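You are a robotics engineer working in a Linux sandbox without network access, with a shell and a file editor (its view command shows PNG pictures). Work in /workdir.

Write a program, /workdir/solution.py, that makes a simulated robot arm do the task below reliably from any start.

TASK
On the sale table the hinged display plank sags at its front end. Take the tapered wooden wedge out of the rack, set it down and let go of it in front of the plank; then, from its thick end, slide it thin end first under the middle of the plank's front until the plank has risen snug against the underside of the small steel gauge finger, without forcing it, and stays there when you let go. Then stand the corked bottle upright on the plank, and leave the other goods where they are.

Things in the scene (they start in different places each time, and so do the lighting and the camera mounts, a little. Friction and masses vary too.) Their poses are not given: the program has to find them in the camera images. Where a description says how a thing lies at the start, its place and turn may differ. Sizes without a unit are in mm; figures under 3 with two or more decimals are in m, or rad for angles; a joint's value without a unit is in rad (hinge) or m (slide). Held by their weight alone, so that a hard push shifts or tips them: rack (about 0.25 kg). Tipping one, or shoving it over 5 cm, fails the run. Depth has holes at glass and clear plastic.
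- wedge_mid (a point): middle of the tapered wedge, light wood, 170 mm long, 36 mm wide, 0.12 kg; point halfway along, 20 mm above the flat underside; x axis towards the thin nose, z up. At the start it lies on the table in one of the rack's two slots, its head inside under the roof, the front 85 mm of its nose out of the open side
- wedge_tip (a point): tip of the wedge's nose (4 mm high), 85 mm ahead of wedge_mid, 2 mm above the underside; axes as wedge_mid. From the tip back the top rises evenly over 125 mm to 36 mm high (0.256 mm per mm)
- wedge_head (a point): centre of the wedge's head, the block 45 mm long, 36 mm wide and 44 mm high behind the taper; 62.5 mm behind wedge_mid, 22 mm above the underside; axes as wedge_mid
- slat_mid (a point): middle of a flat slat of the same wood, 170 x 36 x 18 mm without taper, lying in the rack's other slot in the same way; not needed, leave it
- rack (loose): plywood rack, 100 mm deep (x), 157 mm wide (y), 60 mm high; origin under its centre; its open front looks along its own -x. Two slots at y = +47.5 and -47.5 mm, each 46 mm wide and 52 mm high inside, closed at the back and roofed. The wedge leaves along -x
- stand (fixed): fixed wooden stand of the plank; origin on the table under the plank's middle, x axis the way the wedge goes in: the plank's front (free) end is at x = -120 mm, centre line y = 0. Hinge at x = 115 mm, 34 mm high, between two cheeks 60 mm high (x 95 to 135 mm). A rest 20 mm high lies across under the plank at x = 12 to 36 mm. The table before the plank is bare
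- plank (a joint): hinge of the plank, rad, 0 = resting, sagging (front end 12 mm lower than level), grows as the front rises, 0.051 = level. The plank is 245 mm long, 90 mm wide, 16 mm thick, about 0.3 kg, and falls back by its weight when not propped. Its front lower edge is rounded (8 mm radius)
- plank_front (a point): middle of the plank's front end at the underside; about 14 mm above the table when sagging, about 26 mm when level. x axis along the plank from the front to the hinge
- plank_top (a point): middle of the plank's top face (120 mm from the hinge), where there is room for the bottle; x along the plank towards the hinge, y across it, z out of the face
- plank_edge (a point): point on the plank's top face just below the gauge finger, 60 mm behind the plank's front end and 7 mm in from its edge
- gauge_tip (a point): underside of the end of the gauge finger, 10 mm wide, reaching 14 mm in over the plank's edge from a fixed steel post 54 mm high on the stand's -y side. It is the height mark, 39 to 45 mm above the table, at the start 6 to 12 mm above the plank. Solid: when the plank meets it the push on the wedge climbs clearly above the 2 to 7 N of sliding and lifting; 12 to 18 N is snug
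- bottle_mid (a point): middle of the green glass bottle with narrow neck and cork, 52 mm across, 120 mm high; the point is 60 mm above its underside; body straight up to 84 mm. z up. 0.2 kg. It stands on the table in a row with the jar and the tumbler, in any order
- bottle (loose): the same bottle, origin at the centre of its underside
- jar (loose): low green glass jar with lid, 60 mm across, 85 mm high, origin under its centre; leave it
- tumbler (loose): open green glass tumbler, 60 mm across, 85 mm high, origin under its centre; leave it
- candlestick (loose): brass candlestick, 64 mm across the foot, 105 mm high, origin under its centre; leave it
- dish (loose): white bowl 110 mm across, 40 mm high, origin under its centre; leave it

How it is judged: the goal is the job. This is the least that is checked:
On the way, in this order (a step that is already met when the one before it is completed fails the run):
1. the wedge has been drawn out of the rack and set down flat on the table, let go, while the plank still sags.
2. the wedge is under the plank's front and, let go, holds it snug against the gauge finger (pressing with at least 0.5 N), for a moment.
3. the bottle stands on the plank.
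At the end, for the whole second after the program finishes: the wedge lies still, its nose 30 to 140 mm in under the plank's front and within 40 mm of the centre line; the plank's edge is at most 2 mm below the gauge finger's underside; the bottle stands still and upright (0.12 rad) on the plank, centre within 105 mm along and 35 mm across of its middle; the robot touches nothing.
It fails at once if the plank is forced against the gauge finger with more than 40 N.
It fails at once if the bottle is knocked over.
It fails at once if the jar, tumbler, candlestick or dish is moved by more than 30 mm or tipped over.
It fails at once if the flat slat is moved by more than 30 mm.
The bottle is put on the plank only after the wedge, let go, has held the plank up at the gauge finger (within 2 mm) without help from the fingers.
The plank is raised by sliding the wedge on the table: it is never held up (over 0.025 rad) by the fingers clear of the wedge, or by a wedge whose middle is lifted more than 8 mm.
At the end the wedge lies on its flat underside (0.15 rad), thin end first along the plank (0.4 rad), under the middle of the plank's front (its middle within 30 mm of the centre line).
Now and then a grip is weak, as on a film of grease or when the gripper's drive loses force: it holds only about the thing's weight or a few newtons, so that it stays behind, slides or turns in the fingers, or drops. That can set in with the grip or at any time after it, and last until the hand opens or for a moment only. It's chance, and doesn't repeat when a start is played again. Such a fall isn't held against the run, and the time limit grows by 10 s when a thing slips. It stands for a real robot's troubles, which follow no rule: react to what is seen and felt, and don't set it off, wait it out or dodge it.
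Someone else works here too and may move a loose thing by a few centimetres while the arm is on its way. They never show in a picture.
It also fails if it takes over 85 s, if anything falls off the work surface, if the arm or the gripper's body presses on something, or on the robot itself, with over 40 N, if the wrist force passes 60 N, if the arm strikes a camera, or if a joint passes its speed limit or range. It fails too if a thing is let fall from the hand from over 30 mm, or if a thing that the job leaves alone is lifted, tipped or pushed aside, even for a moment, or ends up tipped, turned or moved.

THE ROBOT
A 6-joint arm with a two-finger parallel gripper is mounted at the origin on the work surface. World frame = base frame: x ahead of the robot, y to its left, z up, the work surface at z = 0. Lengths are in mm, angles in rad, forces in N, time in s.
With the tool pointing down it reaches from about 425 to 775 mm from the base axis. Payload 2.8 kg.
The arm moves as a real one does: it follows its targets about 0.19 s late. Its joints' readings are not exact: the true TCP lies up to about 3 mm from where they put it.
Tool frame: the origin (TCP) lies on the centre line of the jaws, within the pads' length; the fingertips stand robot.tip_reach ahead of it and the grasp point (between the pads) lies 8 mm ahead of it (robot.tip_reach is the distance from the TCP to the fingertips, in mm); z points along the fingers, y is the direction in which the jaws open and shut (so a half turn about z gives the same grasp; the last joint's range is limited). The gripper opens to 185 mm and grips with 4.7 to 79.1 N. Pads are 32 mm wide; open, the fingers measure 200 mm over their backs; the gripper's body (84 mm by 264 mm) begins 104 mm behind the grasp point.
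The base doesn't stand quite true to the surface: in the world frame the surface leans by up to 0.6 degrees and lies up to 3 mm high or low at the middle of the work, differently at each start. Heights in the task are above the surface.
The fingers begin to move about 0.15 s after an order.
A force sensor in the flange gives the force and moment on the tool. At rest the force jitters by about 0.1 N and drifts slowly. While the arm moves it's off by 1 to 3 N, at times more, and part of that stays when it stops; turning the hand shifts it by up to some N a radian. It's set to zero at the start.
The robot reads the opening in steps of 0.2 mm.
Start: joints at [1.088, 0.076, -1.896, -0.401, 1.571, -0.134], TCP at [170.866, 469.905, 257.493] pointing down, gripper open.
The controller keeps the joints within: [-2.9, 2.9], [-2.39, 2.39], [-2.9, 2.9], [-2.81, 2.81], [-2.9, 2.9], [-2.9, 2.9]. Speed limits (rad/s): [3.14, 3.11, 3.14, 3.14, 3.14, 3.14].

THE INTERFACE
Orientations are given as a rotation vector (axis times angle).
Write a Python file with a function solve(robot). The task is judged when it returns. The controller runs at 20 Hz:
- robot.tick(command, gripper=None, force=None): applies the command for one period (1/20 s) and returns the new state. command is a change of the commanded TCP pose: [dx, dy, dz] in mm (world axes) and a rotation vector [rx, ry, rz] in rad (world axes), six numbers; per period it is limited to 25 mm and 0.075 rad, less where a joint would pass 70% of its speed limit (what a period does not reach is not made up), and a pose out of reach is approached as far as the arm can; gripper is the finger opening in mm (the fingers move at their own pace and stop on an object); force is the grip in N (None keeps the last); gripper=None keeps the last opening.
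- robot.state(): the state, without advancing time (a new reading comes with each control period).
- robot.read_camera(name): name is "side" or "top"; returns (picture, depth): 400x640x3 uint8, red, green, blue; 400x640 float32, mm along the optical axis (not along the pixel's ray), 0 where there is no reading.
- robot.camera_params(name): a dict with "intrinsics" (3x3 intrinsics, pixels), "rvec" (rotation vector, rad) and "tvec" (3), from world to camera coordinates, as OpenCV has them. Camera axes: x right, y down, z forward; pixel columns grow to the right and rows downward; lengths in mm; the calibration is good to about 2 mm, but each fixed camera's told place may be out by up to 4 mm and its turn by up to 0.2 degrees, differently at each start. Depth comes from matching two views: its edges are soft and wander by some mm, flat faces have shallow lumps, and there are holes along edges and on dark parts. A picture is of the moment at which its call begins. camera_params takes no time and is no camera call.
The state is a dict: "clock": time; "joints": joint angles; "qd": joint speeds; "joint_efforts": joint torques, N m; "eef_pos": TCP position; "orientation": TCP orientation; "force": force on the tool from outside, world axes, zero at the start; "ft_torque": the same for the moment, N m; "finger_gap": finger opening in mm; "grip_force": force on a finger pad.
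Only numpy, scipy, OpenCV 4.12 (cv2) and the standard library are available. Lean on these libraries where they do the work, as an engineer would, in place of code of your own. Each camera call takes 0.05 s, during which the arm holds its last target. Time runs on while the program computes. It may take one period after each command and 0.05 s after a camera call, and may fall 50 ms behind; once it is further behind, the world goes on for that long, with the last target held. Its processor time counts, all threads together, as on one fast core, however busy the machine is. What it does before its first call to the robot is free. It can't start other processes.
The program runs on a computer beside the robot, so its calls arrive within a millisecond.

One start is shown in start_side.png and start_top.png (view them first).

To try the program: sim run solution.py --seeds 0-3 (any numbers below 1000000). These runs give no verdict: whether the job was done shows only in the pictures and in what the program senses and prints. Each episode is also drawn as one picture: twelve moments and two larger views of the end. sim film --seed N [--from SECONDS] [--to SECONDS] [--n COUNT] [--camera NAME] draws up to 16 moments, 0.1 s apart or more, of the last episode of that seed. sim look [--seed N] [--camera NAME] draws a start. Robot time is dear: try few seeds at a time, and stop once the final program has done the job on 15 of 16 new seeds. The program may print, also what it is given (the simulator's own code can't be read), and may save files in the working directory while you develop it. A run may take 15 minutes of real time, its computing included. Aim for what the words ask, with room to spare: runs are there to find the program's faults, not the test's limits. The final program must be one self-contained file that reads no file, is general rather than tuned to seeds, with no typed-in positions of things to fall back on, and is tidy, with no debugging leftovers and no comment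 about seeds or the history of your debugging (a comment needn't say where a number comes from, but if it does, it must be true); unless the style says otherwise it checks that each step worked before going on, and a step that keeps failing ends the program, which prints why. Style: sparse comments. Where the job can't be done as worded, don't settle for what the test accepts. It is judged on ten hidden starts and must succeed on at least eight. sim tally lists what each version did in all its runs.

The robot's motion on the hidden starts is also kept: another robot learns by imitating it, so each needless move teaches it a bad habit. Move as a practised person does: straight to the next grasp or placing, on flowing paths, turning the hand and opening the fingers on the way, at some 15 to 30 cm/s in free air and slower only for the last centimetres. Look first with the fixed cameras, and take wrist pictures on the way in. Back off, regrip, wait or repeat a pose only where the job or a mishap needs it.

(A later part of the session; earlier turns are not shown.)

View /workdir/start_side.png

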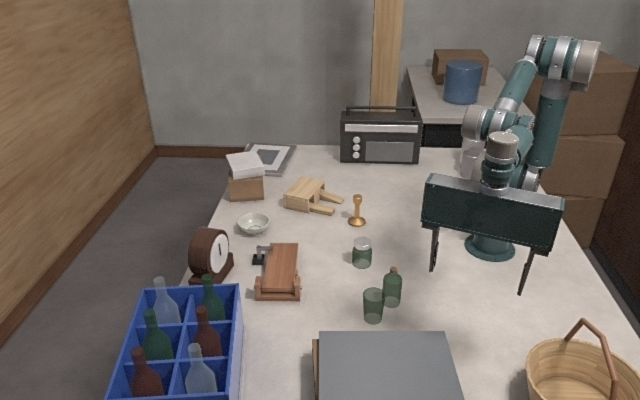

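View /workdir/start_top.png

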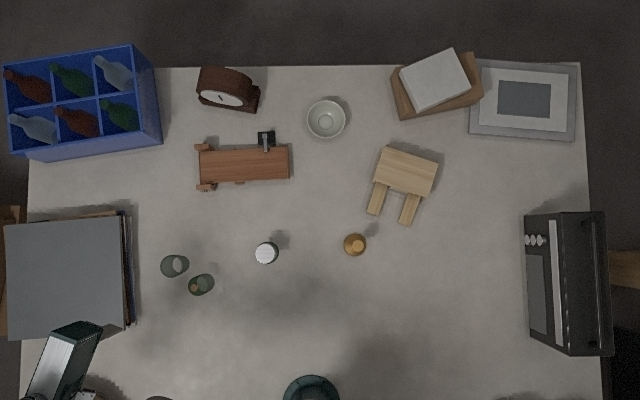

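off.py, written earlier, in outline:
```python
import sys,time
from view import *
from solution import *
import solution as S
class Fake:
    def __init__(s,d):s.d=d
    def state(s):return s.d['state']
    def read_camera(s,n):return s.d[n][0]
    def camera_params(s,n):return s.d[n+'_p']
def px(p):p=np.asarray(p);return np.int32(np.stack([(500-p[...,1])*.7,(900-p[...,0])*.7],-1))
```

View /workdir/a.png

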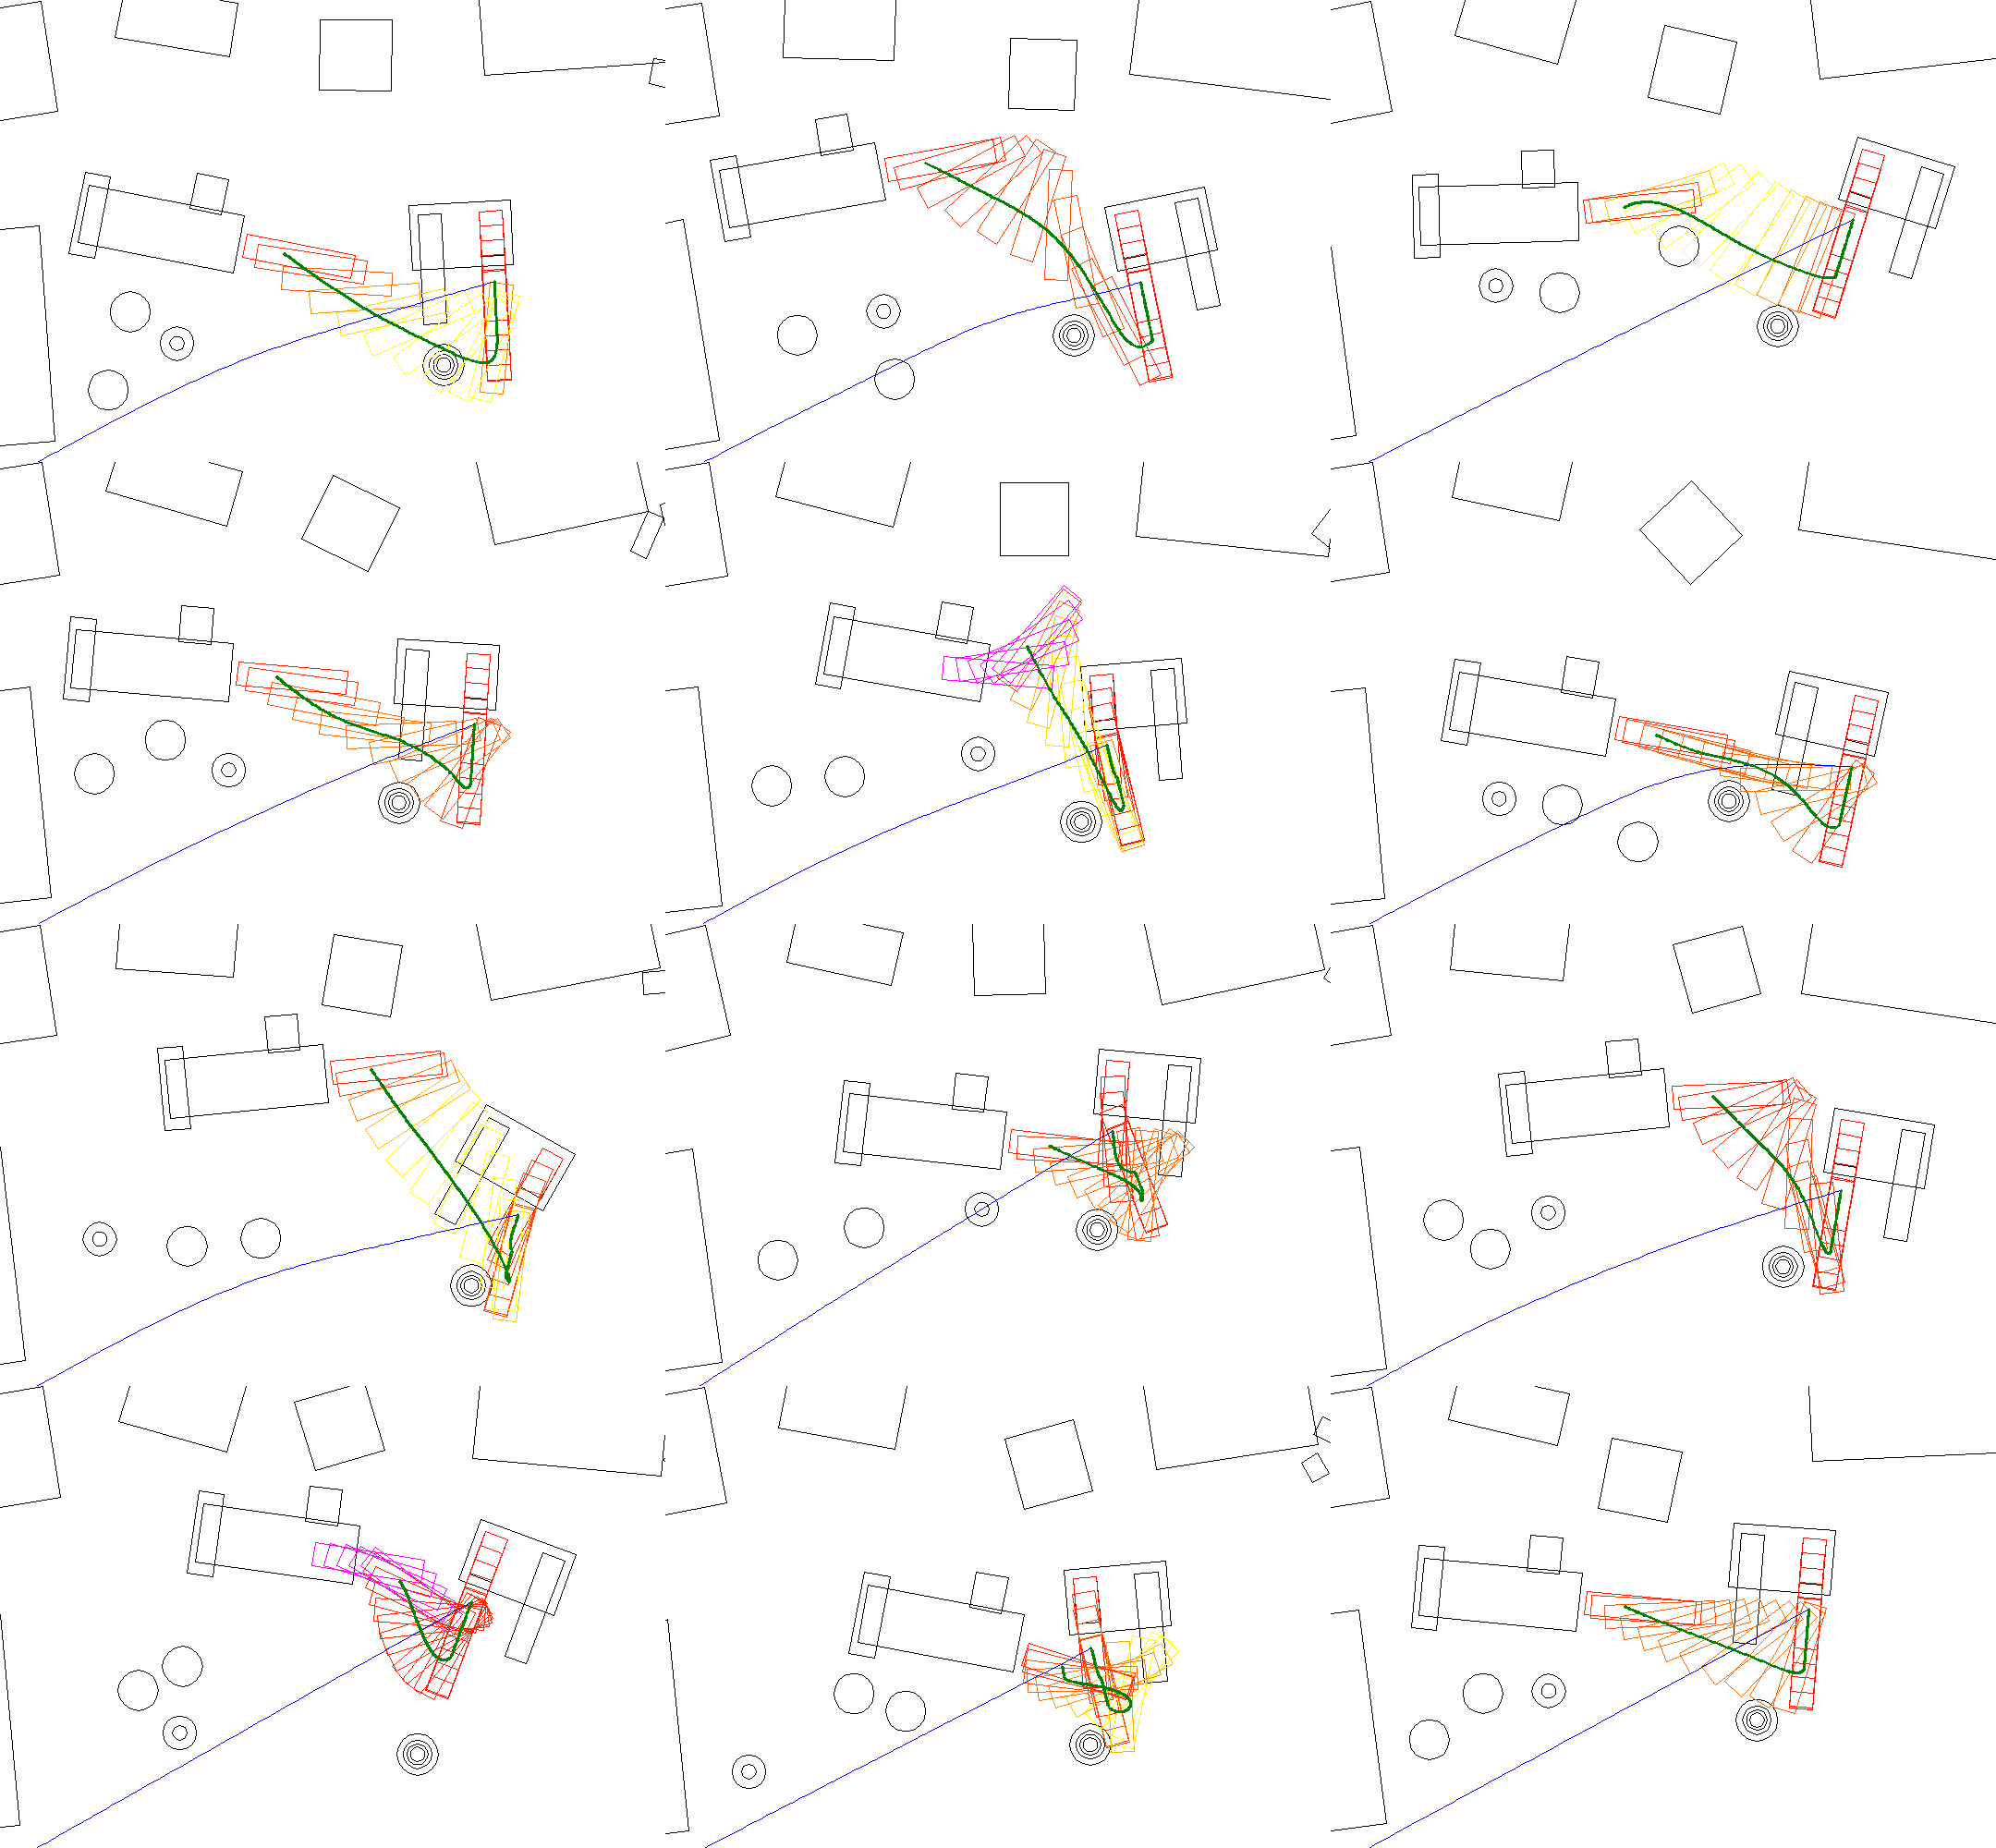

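```bash
cd /workdir; cat > t3.py <<'E'
from off import *
ims=[];crops=[]
for i,d in enumerate(D):
    j=Job(Fake(d));sc=j.scene;v=sc.look('side')
    for rows,cols in blobs((abs(v.height-118)<11),3):
        p=v.points[rows,cols]
        if np.hypot(*(p[:,:2].mean(0)-sc.bottle))<40:print(i,len(rows),np.median(p[:,2]).round(),np.ptp(p[:,0]).round(),np.ptp(rows),np.ptp(cols),np.percentile(v.wood[rows,cols],[10,50,90]))
    u,w=v.camera.project(np.r_[sc.bottle,110]).astype(int);sl=np.s_[w-12:w+12,u-12:u+12]
    h=cv2.applyColorMap(np.clip((v.height[sl]-60)*3,0,255).astype('u1'),cv2.COLORMAP_TURBO);h[~v.seen[sl]]=0
    crops.append(cv2.resize(np.vstack([d['side'][0][0][sl][:,:,::-1],h]),None,fx=5,fy=5,interpolation=0))
    if i in(7,13):
        im=np.zeros((600,840,3),'u1')
        for c in('side','top'):
            v=sc.look(c);p=v.points[v.height>100];p=p[(p[:,1]<-500)&(p[:,1]>-900)&(p[:,0]>300)&(p[:,0]<600)]
            im[np.int32((599-p[:,0])*2).clip(0,599),np.int32((-500-p[:,1])*2)]=(0,255,0) if c=='top' else (255,255,255)
        im[::100]=80;im[:,::100]=80;ims.append(cv2.dilate(im,square(2)));print(sc.wedge,[np.round(c) for c in sc.clutter if c[1]<-600])
cv2.imwrite('a.png',np.vstack([np.hstack(crops),np.hstack(ims)]))
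E
python3 t3.py
```

View /workdir/a.png

```text
0 19 113.0 9.0 5 3 [0.07 0.1  0.13]
1 12 114.0 6.0 3 2 [0.11 0.15 0.17]
2 26 115.0 14.0 4 5 [0.11 0.17 0.2 ]
3 11 113.0 6.0 3 2 [0.12 0.16 0.19]
4 7 115.0 6.0 2 2 [0.1  0.13 0.15]
5 41 117.0 17.0 7 6 [0.11 0.15 0.2 ]
6 43 118.0 17.0 6 6 [0.12 0.15 0.21]
7 16 111.0 9.0 4 3 [0.09 0.13 0.15]
[ 522.16 -468.12    3.43] [array([ 318., -693.,    3.,  196.,  106.,    0.,  -50.,  241.])]
8 9 113.0 7.0 3 2 [0.14 0.17 0.19]
9 16 111.0 9.0 4 3 [0.08 0.12 0.13]
10 18 113.0 10.0 4 3 [0.09 0.13 0.15]
11 17 114.0 8.0 4 3 [0.04 0.07 0.08]
12 11 112.0 6.0 3 2 [0.13 0.19 0.2 ]
13 14 114.0 9.0 3 3 [0.13 0.19 0.24]
[ 564.5  -421.45    3.4 ] [array([ 748., -652.,    1.,   32.,    7.,    0.,  -50.,   22.]), array([ 327., -710.,    0.,  192.,  119.,    0.,  -50.,  242.])]
```

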